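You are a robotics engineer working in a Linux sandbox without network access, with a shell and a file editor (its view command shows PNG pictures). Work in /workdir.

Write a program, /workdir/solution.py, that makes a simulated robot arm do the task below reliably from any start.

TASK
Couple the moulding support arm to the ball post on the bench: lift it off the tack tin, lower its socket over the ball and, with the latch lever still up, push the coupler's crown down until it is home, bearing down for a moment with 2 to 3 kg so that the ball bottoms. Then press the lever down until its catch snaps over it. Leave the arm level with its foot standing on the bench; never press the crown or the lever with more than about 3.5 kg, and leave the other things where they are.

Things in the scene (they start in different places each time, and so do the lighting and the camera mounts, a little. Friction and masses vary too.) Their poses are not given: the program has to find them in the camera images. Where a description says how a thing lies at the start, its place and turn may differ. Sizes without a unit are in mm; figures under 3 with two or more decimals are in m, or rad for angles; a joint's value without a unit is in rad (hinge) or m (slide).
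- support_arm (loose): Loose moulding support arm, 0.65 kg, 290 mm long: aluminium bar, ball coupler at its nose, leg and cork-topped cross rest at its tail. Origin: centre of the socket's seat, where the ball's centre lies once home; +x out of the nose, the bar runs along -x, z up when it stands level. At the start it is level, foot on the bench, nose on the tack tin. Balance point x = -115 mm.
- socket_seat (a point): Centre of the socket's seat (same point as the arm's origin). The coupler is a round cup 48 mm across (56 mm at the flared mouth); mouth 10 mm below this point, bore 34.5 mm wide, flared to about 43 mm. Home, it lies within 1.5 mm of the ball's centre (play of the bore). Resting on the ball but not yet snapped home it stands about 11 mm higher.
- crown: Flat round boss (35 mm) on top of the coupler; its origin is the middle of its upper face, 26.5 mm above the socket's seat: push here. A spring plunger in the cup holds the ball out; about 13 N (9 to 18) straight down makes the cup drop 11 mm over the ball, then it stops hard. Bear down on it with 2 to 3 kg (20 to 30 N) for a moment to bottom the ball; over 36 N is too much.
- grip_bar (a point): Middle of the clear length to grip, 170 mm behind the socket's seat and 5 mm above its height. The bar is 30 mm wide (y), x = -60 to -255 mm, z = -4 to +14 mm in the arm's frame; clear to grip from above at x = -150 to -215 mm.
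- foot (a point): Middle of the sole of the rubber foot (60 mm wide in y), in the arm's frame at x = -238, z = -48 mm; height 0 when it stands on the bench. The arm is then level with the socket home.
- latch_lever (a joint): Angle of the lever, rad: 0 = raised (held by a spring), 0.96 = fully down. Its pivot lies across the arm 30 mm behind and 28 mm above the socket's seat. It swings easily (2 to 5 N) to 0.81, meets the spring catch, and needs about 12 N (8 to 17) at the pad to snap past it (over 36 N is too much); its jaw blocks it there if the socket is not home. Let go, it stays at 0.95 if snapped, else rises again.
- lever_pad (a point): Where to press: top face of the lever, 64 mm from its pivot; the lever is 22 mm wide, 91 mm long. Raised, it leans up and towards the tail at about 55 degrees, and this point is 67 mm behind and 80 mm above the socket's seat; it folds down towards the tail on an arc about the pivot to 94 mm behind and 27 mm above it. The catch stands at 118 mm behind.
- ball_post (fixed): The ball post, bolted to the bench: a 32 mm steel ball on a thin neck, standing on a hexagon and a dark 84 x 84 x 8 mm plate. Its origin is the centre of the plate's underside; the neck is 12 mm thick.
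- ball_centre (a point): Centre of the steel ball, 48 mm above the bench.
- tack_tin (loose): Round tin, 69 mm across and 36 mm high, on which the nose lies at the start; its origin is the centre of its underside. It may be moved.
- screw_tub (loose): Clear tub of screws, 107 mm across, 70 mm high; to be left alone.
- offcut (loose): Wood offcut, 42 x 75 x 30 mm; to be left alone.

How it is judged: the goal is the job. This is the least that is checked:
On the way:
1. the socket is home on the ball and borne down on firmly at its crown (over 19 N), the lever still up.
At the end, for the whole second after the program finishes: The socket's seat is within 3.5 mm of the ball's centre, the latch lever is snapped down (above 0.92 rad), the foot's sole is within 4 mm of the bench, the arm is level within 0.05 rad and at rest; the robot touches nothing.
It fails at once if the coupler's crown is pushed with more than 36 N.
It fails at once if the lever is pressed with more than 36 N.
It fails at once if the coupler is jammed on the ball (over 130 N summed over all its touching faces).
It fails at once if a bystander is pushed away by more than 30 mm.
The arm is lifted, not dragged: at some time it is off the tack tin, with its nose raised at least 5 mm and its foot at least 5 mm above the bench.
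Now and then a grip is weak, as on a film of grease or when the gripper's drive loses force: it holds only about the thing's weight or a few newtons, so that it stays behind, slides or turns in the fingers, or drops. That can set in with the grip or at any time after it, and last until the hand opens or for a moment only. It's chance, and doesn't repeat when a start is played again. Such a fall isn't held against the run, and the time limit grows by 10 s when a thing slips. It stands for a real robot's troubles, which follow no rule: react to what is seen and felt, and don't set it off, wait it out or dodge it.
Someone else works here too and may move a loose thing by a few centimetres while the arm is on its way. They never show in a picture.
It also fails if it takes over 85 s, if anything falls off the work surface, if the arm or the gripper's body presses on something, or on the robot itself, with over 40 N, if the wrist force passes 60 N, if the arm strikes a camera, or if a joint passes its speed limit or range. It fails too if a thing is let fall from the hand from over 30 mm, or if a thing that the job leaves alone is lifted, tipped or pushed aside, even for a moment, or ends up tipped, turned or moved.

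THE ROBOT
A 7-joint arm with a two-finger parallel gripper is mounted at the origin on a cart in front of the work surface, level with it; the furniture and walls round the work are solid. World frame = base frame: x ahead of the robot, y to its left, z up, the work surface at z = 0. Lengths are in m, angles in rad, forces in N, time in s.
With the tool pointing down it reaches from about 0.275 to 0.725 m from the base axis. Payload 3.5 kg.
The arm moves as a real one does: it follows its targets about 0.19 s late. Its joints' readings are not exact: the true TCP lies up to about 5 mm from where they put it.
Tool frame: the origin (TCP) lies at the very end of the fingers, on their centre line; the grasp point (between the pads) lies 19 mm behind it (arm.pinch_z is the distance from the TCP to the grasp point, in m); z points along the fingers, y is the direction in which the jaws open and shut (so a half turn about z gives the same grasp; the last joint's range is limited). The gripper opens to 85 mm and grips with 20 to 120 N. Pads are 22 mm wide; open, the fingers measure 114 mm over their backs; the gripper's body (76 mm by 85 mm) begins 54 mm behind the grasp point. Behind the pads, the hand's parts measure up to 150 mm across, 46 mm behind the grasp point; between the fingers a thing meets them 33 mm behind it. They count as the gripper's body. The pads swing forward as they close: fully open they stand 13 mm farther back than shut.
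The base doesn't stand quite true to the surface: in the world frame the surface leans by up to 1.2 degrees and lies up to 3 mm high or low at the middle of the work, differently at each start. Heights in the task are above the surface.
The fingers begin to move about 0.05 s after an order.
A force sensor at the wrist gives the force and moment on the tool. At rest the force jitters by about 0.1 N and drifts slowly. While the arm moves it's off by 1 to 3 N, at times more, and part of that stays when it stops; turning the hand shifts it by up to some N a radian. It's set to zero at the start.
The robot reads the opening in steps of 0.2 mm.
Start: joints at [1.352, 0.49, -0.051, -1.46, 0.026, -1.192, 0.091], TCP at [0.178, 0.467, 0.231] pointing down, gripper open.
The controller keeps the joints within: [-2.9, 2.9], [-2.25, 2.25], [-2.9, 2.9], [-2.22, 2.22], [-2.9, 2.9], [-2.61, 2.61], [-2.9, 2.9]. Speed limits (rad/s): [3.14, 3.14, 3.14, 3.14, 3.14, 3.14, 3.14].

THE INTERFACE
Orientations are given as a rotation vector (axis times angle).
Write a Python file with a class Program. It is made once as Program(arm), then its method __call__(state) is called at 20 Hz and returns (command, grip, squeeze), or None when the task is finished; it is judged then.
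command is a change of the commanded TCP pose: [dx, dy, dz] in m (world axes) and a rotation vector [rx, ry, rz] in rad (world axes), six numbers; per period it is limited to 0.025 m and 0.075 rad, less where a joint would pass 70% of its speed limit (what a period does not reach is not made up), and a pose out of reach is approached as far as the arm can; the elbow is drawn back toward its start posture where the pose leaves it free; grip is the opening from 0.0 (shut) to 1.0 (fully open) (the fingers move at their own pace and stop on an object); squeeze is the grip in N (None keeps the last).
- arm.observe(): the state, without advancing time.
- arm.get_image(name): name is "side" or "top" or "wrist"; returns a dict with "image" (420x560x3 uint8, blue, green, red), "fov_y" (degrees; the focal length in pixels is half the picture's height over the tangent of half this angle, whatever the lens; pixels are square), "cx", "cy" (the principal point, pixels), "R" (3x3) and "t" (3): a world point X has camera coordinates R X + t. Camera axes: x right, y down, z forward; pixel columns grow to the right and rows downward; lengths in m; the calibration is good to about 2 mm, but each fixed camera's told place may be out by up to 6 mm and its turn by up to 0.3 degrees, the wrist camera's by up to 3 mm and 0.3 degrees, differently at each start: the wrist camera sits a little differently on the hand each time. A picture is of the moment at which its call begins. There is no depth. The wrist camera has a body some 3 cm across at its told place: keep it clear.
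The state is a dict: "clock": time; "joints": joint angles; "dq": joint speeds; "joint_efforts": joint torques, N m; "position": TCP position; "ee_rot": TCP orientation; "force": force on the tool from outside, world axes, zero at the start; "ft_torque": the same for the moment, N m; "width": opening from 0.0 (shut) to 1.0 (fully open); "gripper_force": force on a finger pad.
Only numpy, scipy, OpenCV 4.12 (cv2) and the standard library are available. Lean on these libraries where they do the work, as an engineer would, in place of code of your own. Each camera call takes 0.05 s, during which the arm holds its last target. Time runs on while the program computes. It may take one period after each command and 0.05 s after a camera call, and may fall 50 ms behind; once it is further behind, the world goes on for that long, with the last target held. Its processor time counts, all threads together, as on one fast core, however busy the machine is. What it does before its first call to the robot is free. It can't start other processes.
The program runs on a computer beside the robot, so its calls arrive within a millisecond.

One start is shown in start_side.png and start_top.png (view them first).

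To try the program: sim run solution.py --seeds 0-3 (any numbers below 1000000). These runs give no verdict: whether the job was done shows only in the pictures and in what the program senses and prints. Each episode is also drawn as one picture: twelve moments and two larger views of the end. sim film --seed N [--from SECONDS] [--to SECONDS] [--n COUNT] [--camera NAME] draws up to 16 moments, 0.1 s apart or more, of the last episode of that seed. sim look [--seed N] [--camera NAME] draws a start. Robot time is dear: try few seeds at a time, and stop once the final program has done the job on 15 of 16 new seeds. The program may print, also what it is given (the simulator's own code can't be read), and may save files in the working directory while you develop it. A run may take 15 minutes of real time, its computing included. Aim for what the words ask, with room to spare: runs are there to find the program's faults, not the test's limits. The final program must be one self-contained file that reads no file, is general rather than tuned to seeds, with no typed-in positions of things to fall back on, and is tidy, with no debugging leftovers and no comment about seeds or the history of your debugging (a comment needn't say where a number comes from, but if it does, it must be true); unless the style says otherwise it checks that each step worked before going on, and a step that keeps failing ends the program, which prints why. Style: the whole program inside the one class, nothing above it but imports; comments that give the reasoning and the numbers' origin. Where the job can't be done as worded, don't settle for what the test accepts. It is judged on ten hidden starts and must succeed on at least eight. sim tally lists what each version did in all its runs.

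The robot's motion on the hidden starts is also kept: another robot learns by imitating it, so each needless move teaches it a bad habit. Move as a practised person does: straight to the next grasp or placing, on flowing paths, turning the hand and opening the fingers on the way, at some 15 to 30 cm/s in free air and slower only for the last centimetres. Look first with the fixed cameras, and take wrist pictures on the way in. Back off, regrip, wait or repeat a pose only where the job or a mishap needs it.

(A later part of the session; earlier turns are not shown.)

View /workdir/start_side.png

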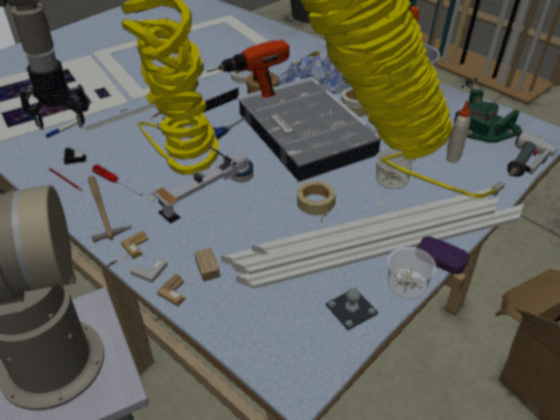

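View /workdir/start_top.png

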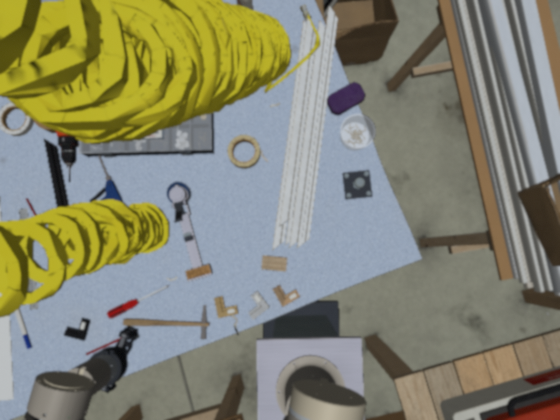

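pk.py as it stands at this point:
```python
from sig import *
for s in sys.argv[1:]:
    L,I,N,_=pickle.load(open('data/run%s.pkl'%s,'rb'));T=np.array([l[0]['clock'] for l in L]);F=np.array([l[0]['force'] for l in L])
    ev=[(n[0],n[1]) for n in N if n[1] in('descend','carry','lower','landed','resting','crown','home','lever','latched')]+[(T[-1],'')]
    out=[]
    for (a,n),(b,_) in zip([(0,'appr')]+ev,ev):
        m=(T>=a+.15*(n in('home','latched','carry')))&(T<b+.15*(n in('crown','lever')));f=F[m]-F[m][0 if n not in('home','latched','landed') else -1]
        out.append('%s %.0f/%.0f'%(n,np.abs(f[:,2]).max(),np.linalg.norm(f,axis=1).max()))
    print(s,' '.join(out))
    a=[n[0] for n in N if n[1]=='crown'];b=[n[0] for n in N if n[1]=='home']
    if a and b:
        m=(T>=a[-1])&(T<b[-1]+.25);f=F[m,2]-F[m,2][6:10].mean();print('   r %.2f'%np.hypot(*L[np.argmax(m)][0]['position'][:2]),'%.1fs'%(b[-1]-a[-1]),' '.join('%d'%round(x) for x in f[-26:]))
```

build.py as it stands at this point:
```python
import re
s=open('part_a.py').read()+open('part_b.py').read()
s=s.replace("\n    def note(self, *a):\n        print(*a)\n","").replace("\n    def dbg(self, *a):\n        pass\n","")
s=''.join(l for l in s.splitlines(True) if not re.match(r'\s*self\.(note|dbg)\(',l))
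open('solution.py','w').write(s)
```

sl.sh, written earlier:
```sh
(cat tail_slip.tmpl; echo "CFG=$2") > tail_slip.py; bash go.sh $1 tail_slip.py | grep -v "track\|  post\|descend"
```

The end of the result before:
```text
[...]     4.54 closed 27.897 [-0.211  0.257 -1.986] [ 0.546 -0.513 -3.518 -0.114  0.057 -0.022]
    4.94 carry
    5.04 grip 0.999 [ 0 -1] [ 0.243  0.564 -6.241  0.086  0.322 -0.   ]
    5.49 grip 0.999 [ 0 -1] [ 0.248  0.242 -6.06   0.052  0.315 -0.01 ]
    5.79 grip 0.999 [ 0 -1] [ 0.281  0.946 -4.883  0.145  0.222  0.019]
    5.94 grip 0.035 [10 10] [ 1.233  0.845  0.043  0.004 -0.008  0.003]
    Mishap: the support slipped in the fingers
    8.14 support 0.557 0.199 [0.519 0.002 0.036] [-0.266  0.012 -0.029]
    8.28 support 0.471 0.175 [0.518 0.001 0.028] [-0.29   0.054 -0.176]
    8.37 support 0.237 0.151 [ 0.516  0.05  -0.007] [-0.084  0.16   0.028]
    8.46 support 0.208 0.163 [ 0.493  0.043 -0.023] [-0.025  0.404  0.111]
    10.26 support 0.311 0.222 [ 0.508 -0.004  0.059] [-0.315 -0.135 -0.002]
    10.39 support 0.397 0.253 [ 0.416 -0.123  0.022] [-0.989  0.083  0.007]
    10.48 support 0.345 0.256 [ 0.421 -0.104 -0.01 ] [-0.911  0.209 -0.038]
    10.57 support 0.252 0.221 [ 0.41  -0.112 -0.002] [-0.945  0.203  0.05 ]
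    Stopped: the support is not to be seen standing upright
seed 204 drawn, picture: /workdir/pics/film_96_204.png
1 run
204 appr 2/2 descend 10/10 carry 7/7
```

```bash
cd /workdir && bash sl.sh 202 "('carry',0.9,0.1,29.78)"; python3 pk.py 202; sim tally | tail -4
```

```text
seed 202: ran (22.25 s, 0.3 s of it while the program computed)
  peaks (forces smoothed over 0.04 s; joint_speed as a share of its limit): {'wrist_N': 25.4, 'joint_speed': 0.36}
  printed:
    0.10 post 0.345 1.000
    0.24 support 1.378 0.911 [ 0.638 -0.187  0.04 ] [-0.107  0.003  0.007]
    0.32 plan 4.581 -0.162 0.000 39.860
    3.40 plan 4.617 -0.162 0.000 36.860
    4.50 plan 4.556 -0.162 0.000 39.860
    4.75 closed 27.716 [-0.312  0.614 -2.258] [-0.403 -1.384 -2.879 -0.139  0.064 -0.049]
    5.15 carry
    5.25 grip 0.999 [ 0 -1] [-0.18   0.252 -7.558  0.048  0.302  0.015]
    5.70 grip 0.998 [ 0 -1] [-0.588 -0.008 -6.121 -0.055  0.442 -0.014]
    6.20 grip 0.998 [ 0 -1] [-1.011  0.75  -7.099 -0.069  0.401 -0.002]
    6.70 grip 0.804 [ -4 -10] [-0.953  0.155 -7.026 -0.144  0.394 -0.009]
    7.10 firm? 0.851 0.105 0.002 0.000 0.000
    The support tipped a little in the fingers; allowing for that.
    7.15 carry
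    7.20 grip 0.998 [0 0] [-1.668  1.305 -6.597 -0.186  0.45  -0.011]
    7.70 grip 0.998 [0 0] [-0.837 -0.497 -6.988 -0.402  0.5   -0.045]
    8.05 grip 0.998 [0 0] [-1.406  1.801 -6.748 -0.145  0.572  0.063]
    8.10 sight 0.846 [-0.135 -0.732  0.869  0.067 -8.015 -2.11 ] [-4.731 -7.582 -3.004]
    8.45 lower
    10.30 landed 1 [0.353 0.631 8.321] 0.018
    11.40 resting 0.833 [ 0.857 -0.538 13.832]
    12.50 crown
    16.55 home True 0.637 [10.167] [-3.028]
    18.15 lever
    20.10 latched True -0.867
    20.95 lever seen 0.311 0.102
    Done: the socket is home and the lever is latched.
seed 202 drawn, picture: /workdir/pics/film_97_202.png
1 run
202 appr 2/4 descend 10/10 carry 4/9 carry 1/4 lower 3/3 landed 12/14 resting 2/2 crown 25/25 home 18/18 lever 12/12 latched 11/11
   r 0.62 4.1s 6 8 11 13 14 14 14 15 17 19 20 20 20 20 21 22 22 23 24 24 24 25 25 25 20 3
version 26, dev.py: 1 runs, on seeds 202; peak wrist force 26 N, highest fall 0 mm, largest shift of a thing to be left alone 3 mm
version 27, dev.py: 1 runs, on seeds 204; peak wrist force 8 N, highest fall 73 mm, largest shift of a thing to be left alone 5 mm
version 28, dev.py: 1 runs, on seeds 202; peak wrist force 25 N, highest fall 0 mm, largest shift of a thing to be left alone 0 mm
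The program as it stands hasn't run.
```

```bash
cd /workdir && sed -i 's/self.box(-250, -160, 35, 0, 0)/self.box(-255, -160, 42, 0, 0)/' part_b.py && python3 build.py && python3 -m pyflakes solution.py; awk 'length>102' solution.py; grep -n "note(\|dbg\|seed" solution.py; sed -n 1,66p solution.py; sim run solution.py --seeds 300-305 | grep -v drawn
```

```text
import cv2
import numpy as np
from scipy.spatial.transform import Rotation


class Program:
    """Couples the moulding support arm ("the support") to the ball post.

    The job is one generator, run(), which yields once a control period. Poses are 4x4
    matrices. Lengths are in m, except part sizes, which are in mm where marked.
    """

    class GiveUp(Exception):
        """A step keeps failing: the program ends and says why."""

    class Mishap(Exception):
        """A step went wrong in a way that a fresh grasp can put right."""

    class Slip(Mishap):
        """The support has moved in the fingers, but may still be firmly held."""

    # The support, in its own frame (from the task's description).
    SEAT_HEIGHT = 0.048                  # above the bench, standing level; the ball's too
    PROUD = 0.011                        # how much higher it rests before it is pushed home
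    CROWN = np.array([0, 0, 0.0265])
    PIVOT = np.array([-0.030, 0, 0.028])
    LEVER_UP = 0.96                      # slope of the raised lever; latched it lies flat
    FOOT_X = -0.238
    BAR_Z = 0.005
    BAR_WIDTH = 0.030
    MIDDLE = np.array([-0.162, 0, 0.005])  # where it is best gripped: near the balance point
    # Middles of the cork's top and of the catch's front edge, measured in wrist pictures.
    CORK = np.array([-0.238, 0, 0.021])
    CATCH = np.array([-0.129, 0, 0.033])

    # The robot: each joint's axis and the link after it, fitted to logged joints and TCP poses.
    AXES = np.array([[0, 0, 1], [0, 1, 0], [0, 0, 1], [0, -1, 0], [0, 0, 1], [0, -1, 0], [0, 0, 1]])
    LINKS = np.array([[0, 0, 0.3448], [0, 0.1194, 0], [0, 0, 0.4166], [0, -0.0994, 0],
                      [0, 0, 0.3312], [0, -0.076, 0], [0, 0, 0.361]])
    START = [1.352, 0.49, -0.051, -1.46, 0.026, -1.192, 0.091]
    STROKE = 0.085
    SENSOR = 0.21  # from the TCP back to the force sensor: moment over side force in trial runs
    # Balls (x, y, z, radius) that cover the hand in the tool frame: fingers, knuckles, body,
    # camera and the barrel up to the wrist.
    HAND = np.array([[0, 0.035, -0.02, 0.016], [0, -0.035, -0.02, 0.016],
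                     [0, 0.052, -0.08, 0.018], [0, -0.052, -0.08, 0.018], [0, 0, -0.11, 0.047],
                     [0.065, -0.021, -0.144, 0.02], [0, 0, -0.19, 0.042], [0, 0, -0.27, 0.042]])
    # The same for the last hinge's housing, which stands out 148 mm to the left of the tool's
    # axis, and for the forearm; in the frame at the end of link 5. Sized in the camera pictures.
    WRIST = np.array([[0, -0.076, 0, 0.055], [0, -0.015, 0, 0.052], [0, 0.044, 0, 0.055],
                      [0, 0, -0.09, 0.058], [0, 0, -0.18, 0.06]])
    TIP = np.array([0.011, 0.007])       # half the shut fingertips' end face, in tool x and y

    # The coiled air hose that hangs down to the bench is solid. Felt with the fingertips, it is
    # a column of this radius whose axis leans toward the robot by this much per metre of height.
    HOSE_RADIUS = 0.082
    HOSE_LEAN = np.array([-0.07, 0])

    SPEED = 0.25       # in free air; the double step after a picture is then just allowed
    SQUEEZE = 120.0    # all there is: the pads have to hold the nose's moment, about 0.3 N m
    OPEN = 0.064       # leaves 17 mm either side of the bar
    PAD_DEPTH = 0.016  # fingertips below the bar's middle: they stay above the 30 mm offcut
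    LIFT = 0.078       # the foot grazed the stack of mouldings when carried 45 mm high
    STAND_OFF = 0.08   # the hand comes in along its fingers from this far back
    MAP_STEP = 0.003   # cell of the bench map, about one pixel of the top camera

seed 300: ran (24.52 s, 0.12 s of it while the program computed)
  peaks (forces smoothed over 0.04 s; joint_speed as a share of its limit): {'wrist_N': 25.85, 'joint_speed': 0.42}
  printed:
    The support tipped a little in the fingers; allowing for that.
    Done: the socket is home and the lever is latched.
seed 301: ran (19.4 s, 0.15 s of it while the program computed)
  peaks (forces smoothed over 0.04 s; joint_speed as a share of its limit): {'wrist_N': 25.73, 'joint_speed': 0.33}
  printed:
    Done: the socket is home and the lever is latched.
seed 302: ran (17.94 s, 0.09 s of it while the program computed)
  peaks (forces smoothed over 0.04 s; joint_speed as a share of its limit): {'wrist_N': 24.8, 'joint_speed': 0.3}
  printed:
    Done: the socket is home and the lever is latched.
seed 303: ran (18.89 s, 0.09 s of it while the program computed)
  peaks (forces smoothed over 0.04 s; joint_speed as a share of its limit): {'wrist_N': 24.98, 'joint_speed': 0.42}
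  printed:
    Done: the socket is home and the lever is latched.
seed 304: ran (20.09 s, 0.19 s of it while the program computed)
  peaks (forces smoothed over 0.04 s; joint_speed as a share of its limit): {'wrist_N': 24.43, 'joint_speed': 0.26}
  printed:
    Done: the socket is home and the lever is latched.
seed 305: ran (17.83 s, 0.13 s of it while the program computed)
  peaks (forces smoothed over 0.04 s; joint_speed as a share of its limit): {'wrist_N': 25.02, 'joint_speed': 0.25}
  printed:
    Done: the socket is home and the lever is latched.
6 run
```

```bash
cd /workdir && sed -i 's/# the foot grazed the stack of mouldings when carried 45 mm high/# the foot clears the stack of mouldings, some 45 mm high, by about 30 mm/; s/# in free air; the double step after a picture is then just allowed/# in free air; a picture costs a period, and two make the 25 mm step limit/' part_a.py && python3 build.py; awk 'length>102' solution.py; sim tally | tail -2; grep -n "#" solution.py | sed -n 20,200p | cut -c1-150
```

```text
version 29, solution.py: 6 runs, on seeds 300-305; peak wrist force 26 N, highest fall 0 mm, largest shift of a thing to be left alone 0 mm
The program as it stands hasn't run.
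63:    LIFT = 0.078       # the foot clears the stack of mouldings, some 45 mm high, by about 30 mm
64:    STAND_OFF = 0.08   # the hand comes in along its fingers from this far back
65:    MAP_STEP = 0.003   # cell of the bench map, about one pixel of the top camera
67:    # ------------------------------------------------------------------ geometry
115:        frames[-1] = frame * [-1, -1, 1, 1]  # the tool frame is half a turn from the flange's
126:    # ------------------------------------------------------------------ pictures
160:        # The bench fills most of the robot's reach, and is the bluest big thing in it.
176:            # The hand fills the frame below the fingertips, but for the gap between open pads.
198:    # ------------------------------------------------------------------ models of the things
222:        return [(self.box(-255.5, -222.6, 30, -48, -41.5), 'dark'),       # foot
223:                (self.box(-250, -226, 15, -41, -4), None),                # leg
224:                (self.box(-255, -60, 15, -4, 14), None),                  # bar
225:                (self.drum(25, -10, 26), None),                           # cup
226:                (self.box(-251.6, -224.8, 36.3, 21, 21), 'orange'),       # cork
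227:                (self.box(-142.2, -128.7, 11.9, 14, 33.2), 'dark'),       # catch
228:                (self.box(-126, -120, 12, 30, 36), None),                 # its roller
229:                (self.apply(lever, blade), 'dark'),                       # lever
230:                (self.apply(lever, self.box(-12, 7, 20, -8, 7)), None)]   # its hinge
258:    # ------------------------------------------------------------------ finding things
269:                # Black counts no more than dark grey, so the blackest thing does not win.
374:                    # An edge is trusted to a pixel or to the model's 1 mm, whichever is more,
375:                    # and hardly at all if it is far out in the window.
394:        # Only where there is dark plate all round is it worth trying turns.
449:        # Specks and shavings under about 10 mm wide are nothing to stand clear of.
454:    # ------------------------------------------------------------------ planning
549:        # Upright and near the balance point, the pads have the least moment to hold.
576:    # ------------------------------------------------------------------ moving
581:        # Commands are changes of the controller's target, so that target is tracked here. It
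582:        # begins at the start posture, not at the first reading, which may sag a few mm below.
599:        # Stay inside the controller's limits per period; the rest is sent in the next one.
618:        period, self.stepped = np.clip(now - self.stepped, 0.05, 0.1), now  # a picture costs one
678:    # ------------------------------------------------------------------ taking hold
707:            # It takes better evidence to change the place than to confirm it.
750:        # While the fingers travel, see whether the berth is still clear.
760:        # The pads centre the bar and square it; along and across them it is where it was seen.
793:    # ------------------------------------------------------------------ onto the ball
811:            # It weighs 6.4 N: with half of that gone, or half the squeeze, look at once.
817:        # A support that has fallen or slipped is nose down, and is levelled on the way up.
827:        # The hand may move between pictures, so put each camera in the hand's frame.
868:            if seat[2, 0] > 0.09:  # the rim is on the ball: don't tip the arm further
875:        # With the rim on top of the ball the seat would stand up to 26 mm high.
910:        # Straight up, until the fingers are above the catch and the cross rest.
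918:    # ------------------------------------------------------------------ crown and lever
944:            # Joint friction can swallow a short lead: lengthen it while nothing gives.
947:            # Near the aim the lead stays short and does not reverse, or the push would swing.
951:            # Give way to side loads, which would tip the support or bind the ball in its bore.
959:        # Over the raised lever, whose end stands 103 mm above the seat, shutting the fingers.
977:        # The aim, 25 N, is the middle of 2 to 3 kg. The ball has bottomed once the cup has dropped
978:        # most of its 11 mm (or stands that low already) and then stands for 0.4 s at over 21 N.
995:        # The touch gives the support's height better than any picture.
1013:        # It meets the catch at 8.6 degrees, 10 mm above flat.
1016:        # 22 N overcomes the stiffest catch; past it, a light push on the stop will do.
1030:    # ------------------------------------------------------------------ mishaps
1054:        self.looked -= 0.25  # check again soon, in case the grip is still weak
1062:        # The place it came from is free, though the map still shows the support itself there.
1077:        # In slack pads the bar turns level easily, so only the foot's landing pushes back. Nose
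1078:        # down on the bench, the fingertips are 25 mm above it.
1091:        # If it has simply stayed behind, a wrist picture shows that, and the hand can stay near.
1099:        # Back along the fingers until they are above the raised lever's end.
1104:        # Drawn in toward the base, the robot hides little; if it still does, try the other side.
1110:            # An order out of reach is not carried out, so check the tracked target too.
1118:    # ------------------------------------------------------------------ the job
```

```bash
cd /workdir && sim run solution.py --seeds 306-310 | grep -v drawn
```

```text
seed 306: ran (17.97 s, 0.12 s of it while the program computed)
  peaks (forces smoothed over 0.04 s; joint_speed as a share of its limit): {'wrist_N': 26.43, 'joint_speed': 0.43}
  printed:
    Done: the socket is home and the lever is latched.
seed 307: ran (21.11 s, 0.26 s of it while the program computed)
  peaks (forces smoothed over 0.04 s; joint_speed as a share of its limit): {'wrist_N': 25.83, 'joint_speed': 0.28}
  printed:
    Done: the socket is home and the lever is latched.
seed 308: ran (18.52 s, 0.07 s of it while the program computed)
  peaks (forces smoothed over 0.04 s; joint_speed as a share of its limit): {'wrist_N': 24.49, 'joint_speed': 0.41}
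  printed:
    Done: the socket is home and the lever is latched.
seed 309: ran (22.17 s, 0.27 s of it while the program computed)
  peaks (forces smoothed over 0.04 s; joint_speed as a share of its limit): {'wrist_N': 24.88, 'joint_speed': 0.3}
  printed:
    Done: the socket is home and the lever is latched.
seed 310: ran (20.26 s, 0.21 s of it while the program computed)
  peaks (forces smoothed over 0.04 s; joint_speed as a share of its limit): {'wrist_N': 26.0, 'joint_speed': 0.3}
  printed:
    Done: the socket is home and the lever is latched.
5 run
```

```bash
cd /workdir && sim run solution.py --seeds 311-315 | grep -v drawn; sim tally | tail -2; python3 - <<'E'
import cv2,glob,numpy as np
T=[]
for s in range(300,316):
    im=cv2.imread(sorted(glob.glob('pics/film_*_%d.png'%s))[-1])
    a=im[450:675,900:1200];w=cv2.resize(im[675:,0:600],(300,225));t=np.hstack([a,w]);cv2.putText(t,str(s),(230,215),0,.7,(0,0,255),2);T.append(t)
for k in (0,1):
    cv2.imwrite('ends%d.png'%k,cv2.resize(np.vstack([np.hstack(T[8*k+2*r:8*k+2*r+2]) for r in range(4)]),None,fx=1.4,fy=1.4,interpolation=cv2.INTER_CUBIC))
E
```

```text
seed 311: ran (21.54 s, 0.14 s of it while the program computed)
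  peaks (forces smoothed over 0.04 s; joint_speed as a share of its limit): {'wrist_N': 25.91, 'joint_speed': 0.3}
  printed:
    Done: the socket is home and the lever is latched.
seed 312: ran (19.95 s, 0.1 s of it while the program computed)
  peaks (forces smoothed over 0.04 s; joint_speed as a share of its limit): {'wrist_N': 26.77, 'joint_speed': 0.26}
  printed:
    Done: the socket is home and the lever is latched.
seed 313: ran (21.12 s, 0.12 s of it while the program computed)
  peaks (forces smoothed over 0.04 s; joint_speed as a share of its limit): {'wrist_N': 24.75, 'joint_speed': 0.3}
  printed:
    Done: the socket is home and the lever is latched.
seed 314: ran (20.01 s, 0.11 s of it while the program computed)
  peaks (forces smoothed over 0.04 s; joint_speed as a share of its limit): {'wrist_N': 26.01, 'joint_speed': 0.36}
  printed:
    Done: the socket is home and the lever is latched.
seed 315: ran (22.06 s, 0.26 s of it while the program computed)
  peaks (forces smoothed over 0.04 s; joint_speed as a share of its limit): {'wrist_N': 24.88, 'joint_speed': 0.25}
  printed:
    Done: the socket is home and the lever is latched.
5 run
version 29, solution.py: 6 runs, on seeds 300-305; peak wrist force 26 N, highest fall 0 mm, largest shift of a thing to be left alone 0 mm
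version 30, solution.py as it stands: 10 runs, on seeds 306-315; peak wrist force 27 N, highest fall 0 mm, largest shift of a thing to be left alone 0 mm
```

View /workdir/ends0.png

View /workdir/ends1.png

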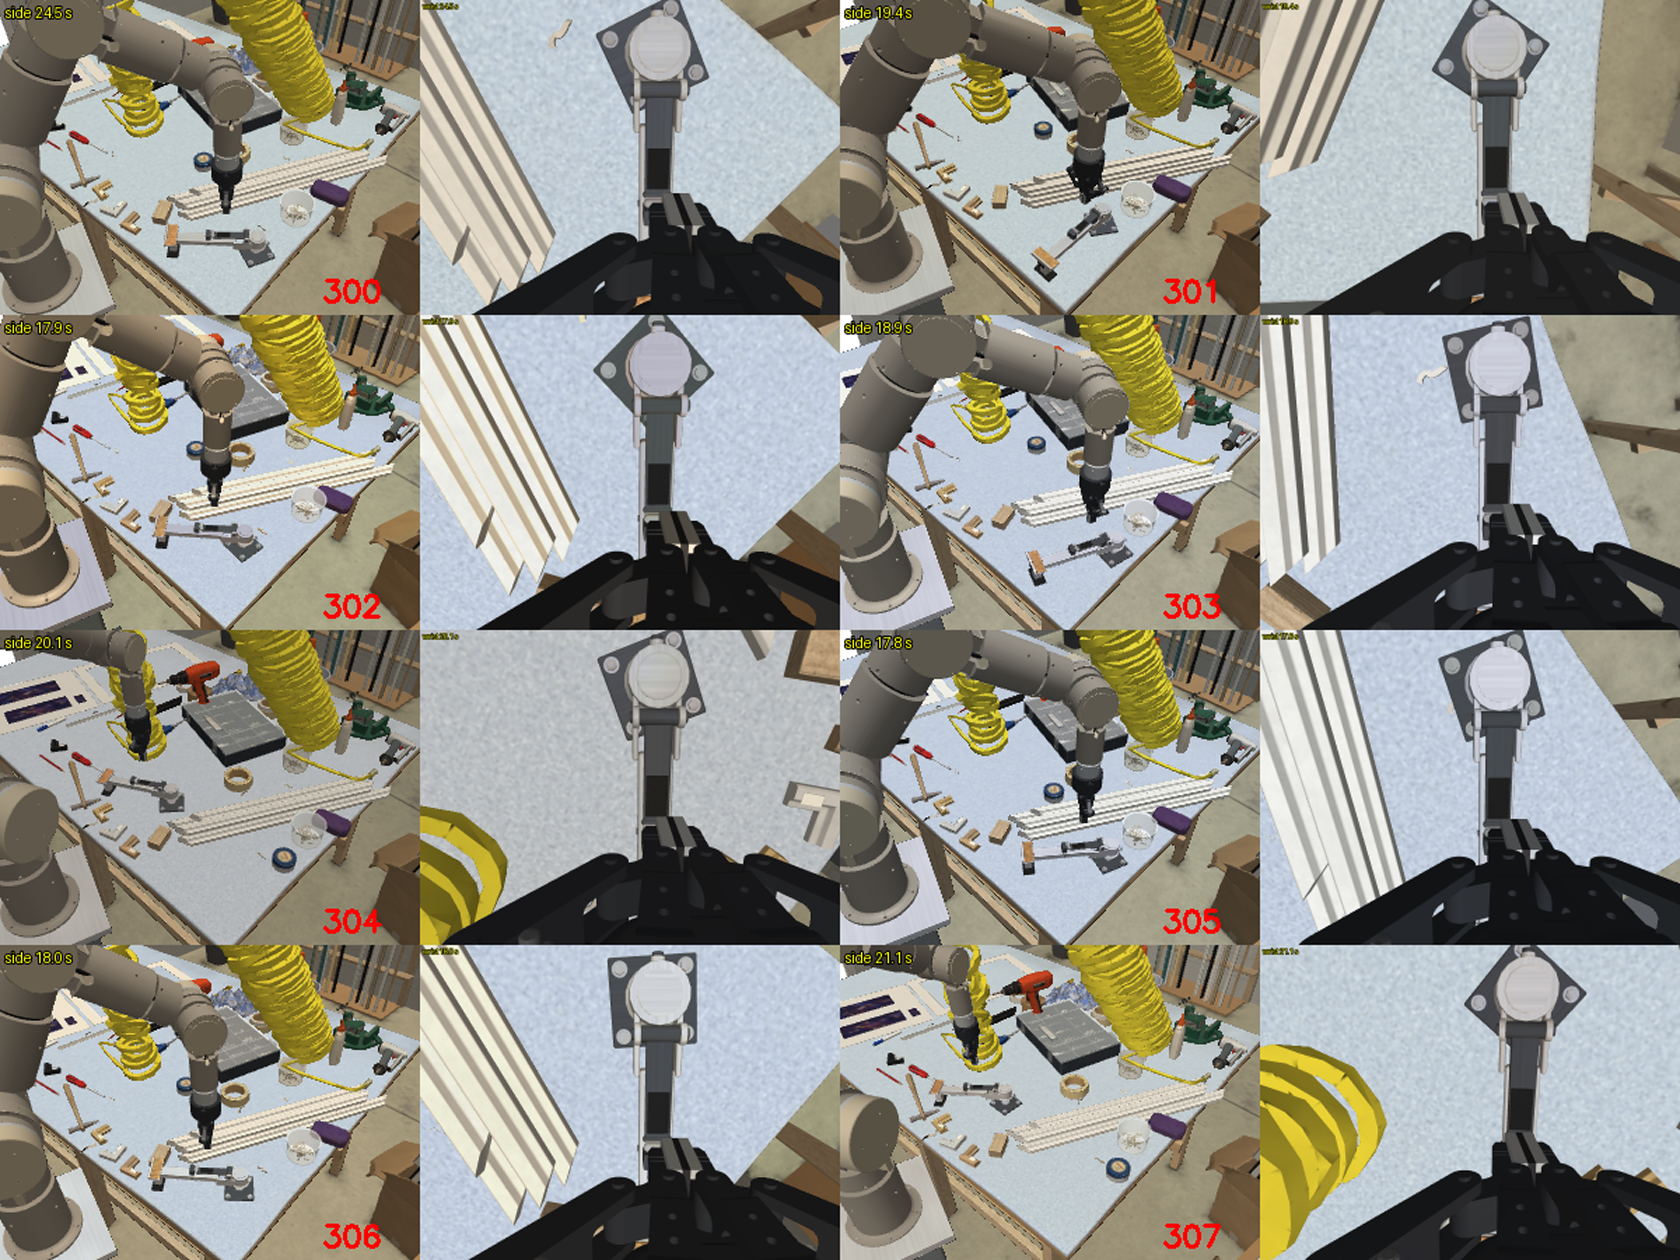

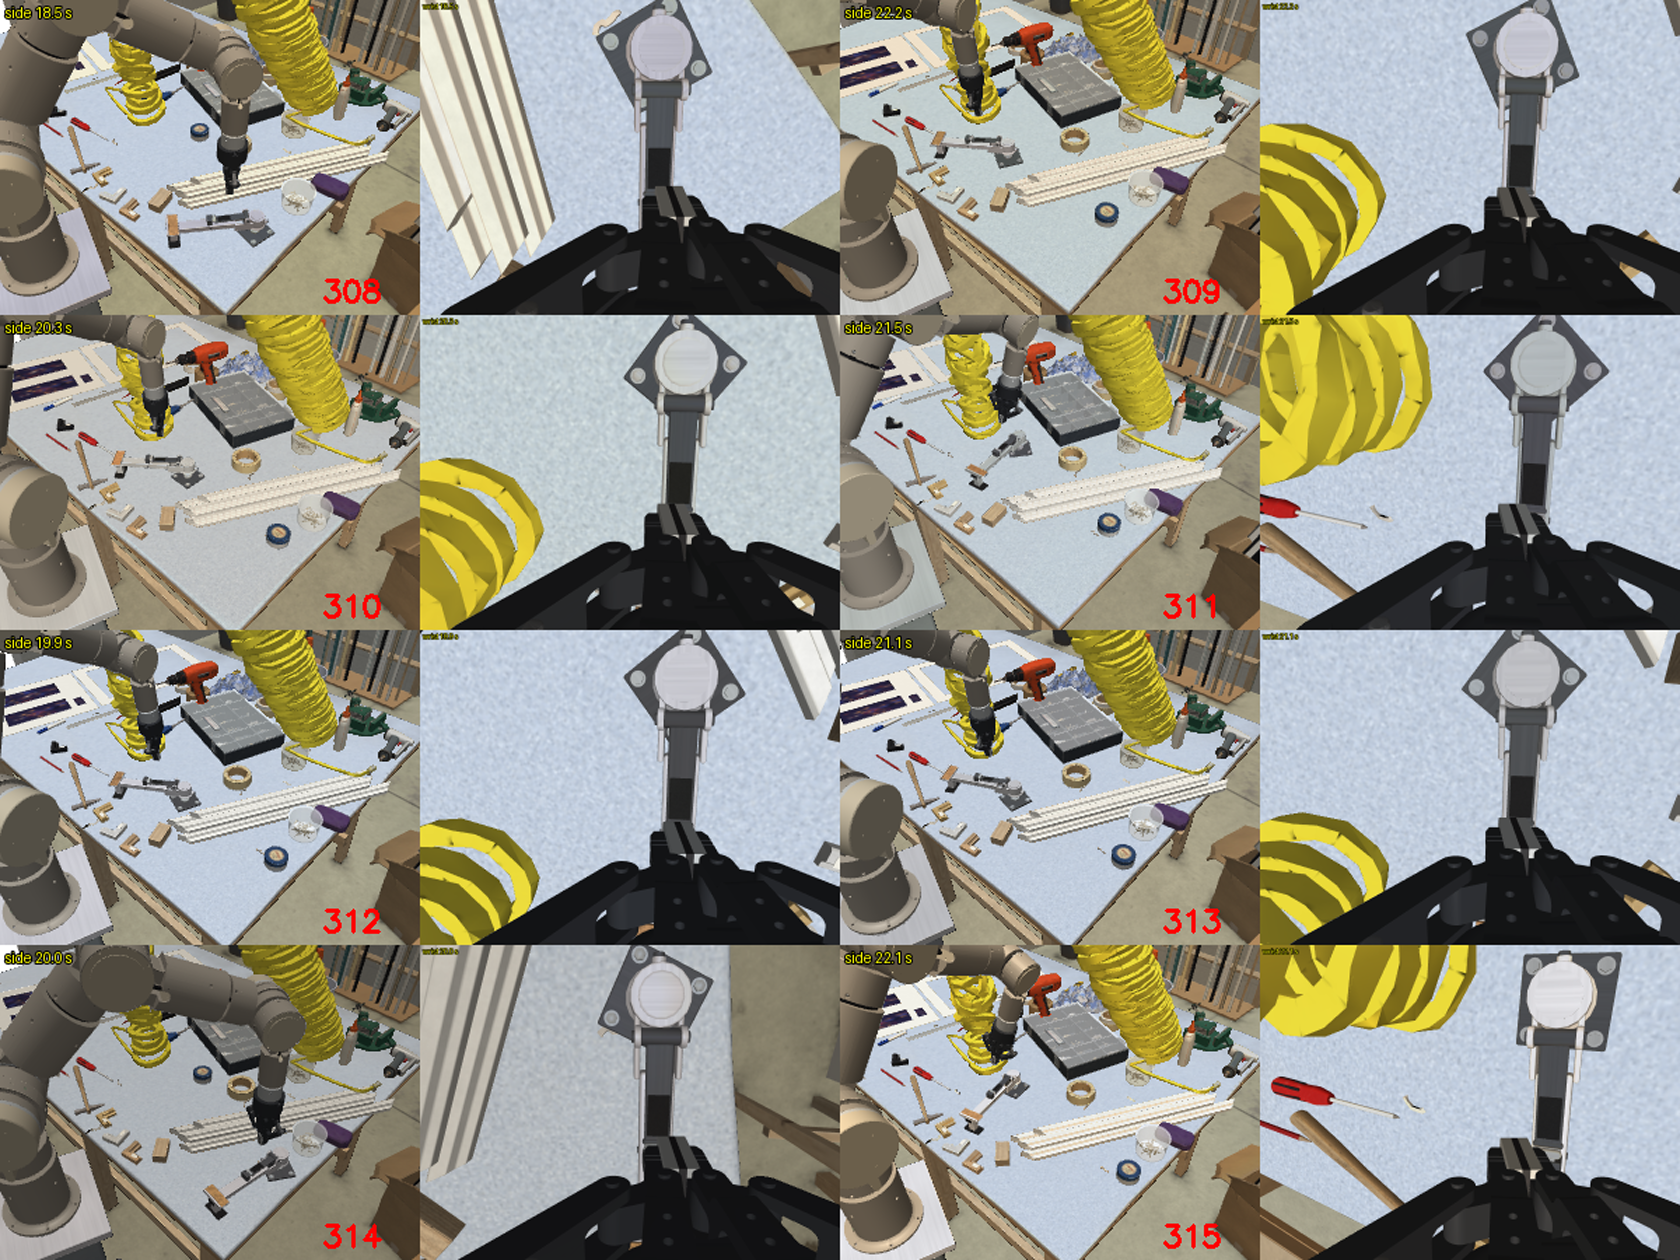

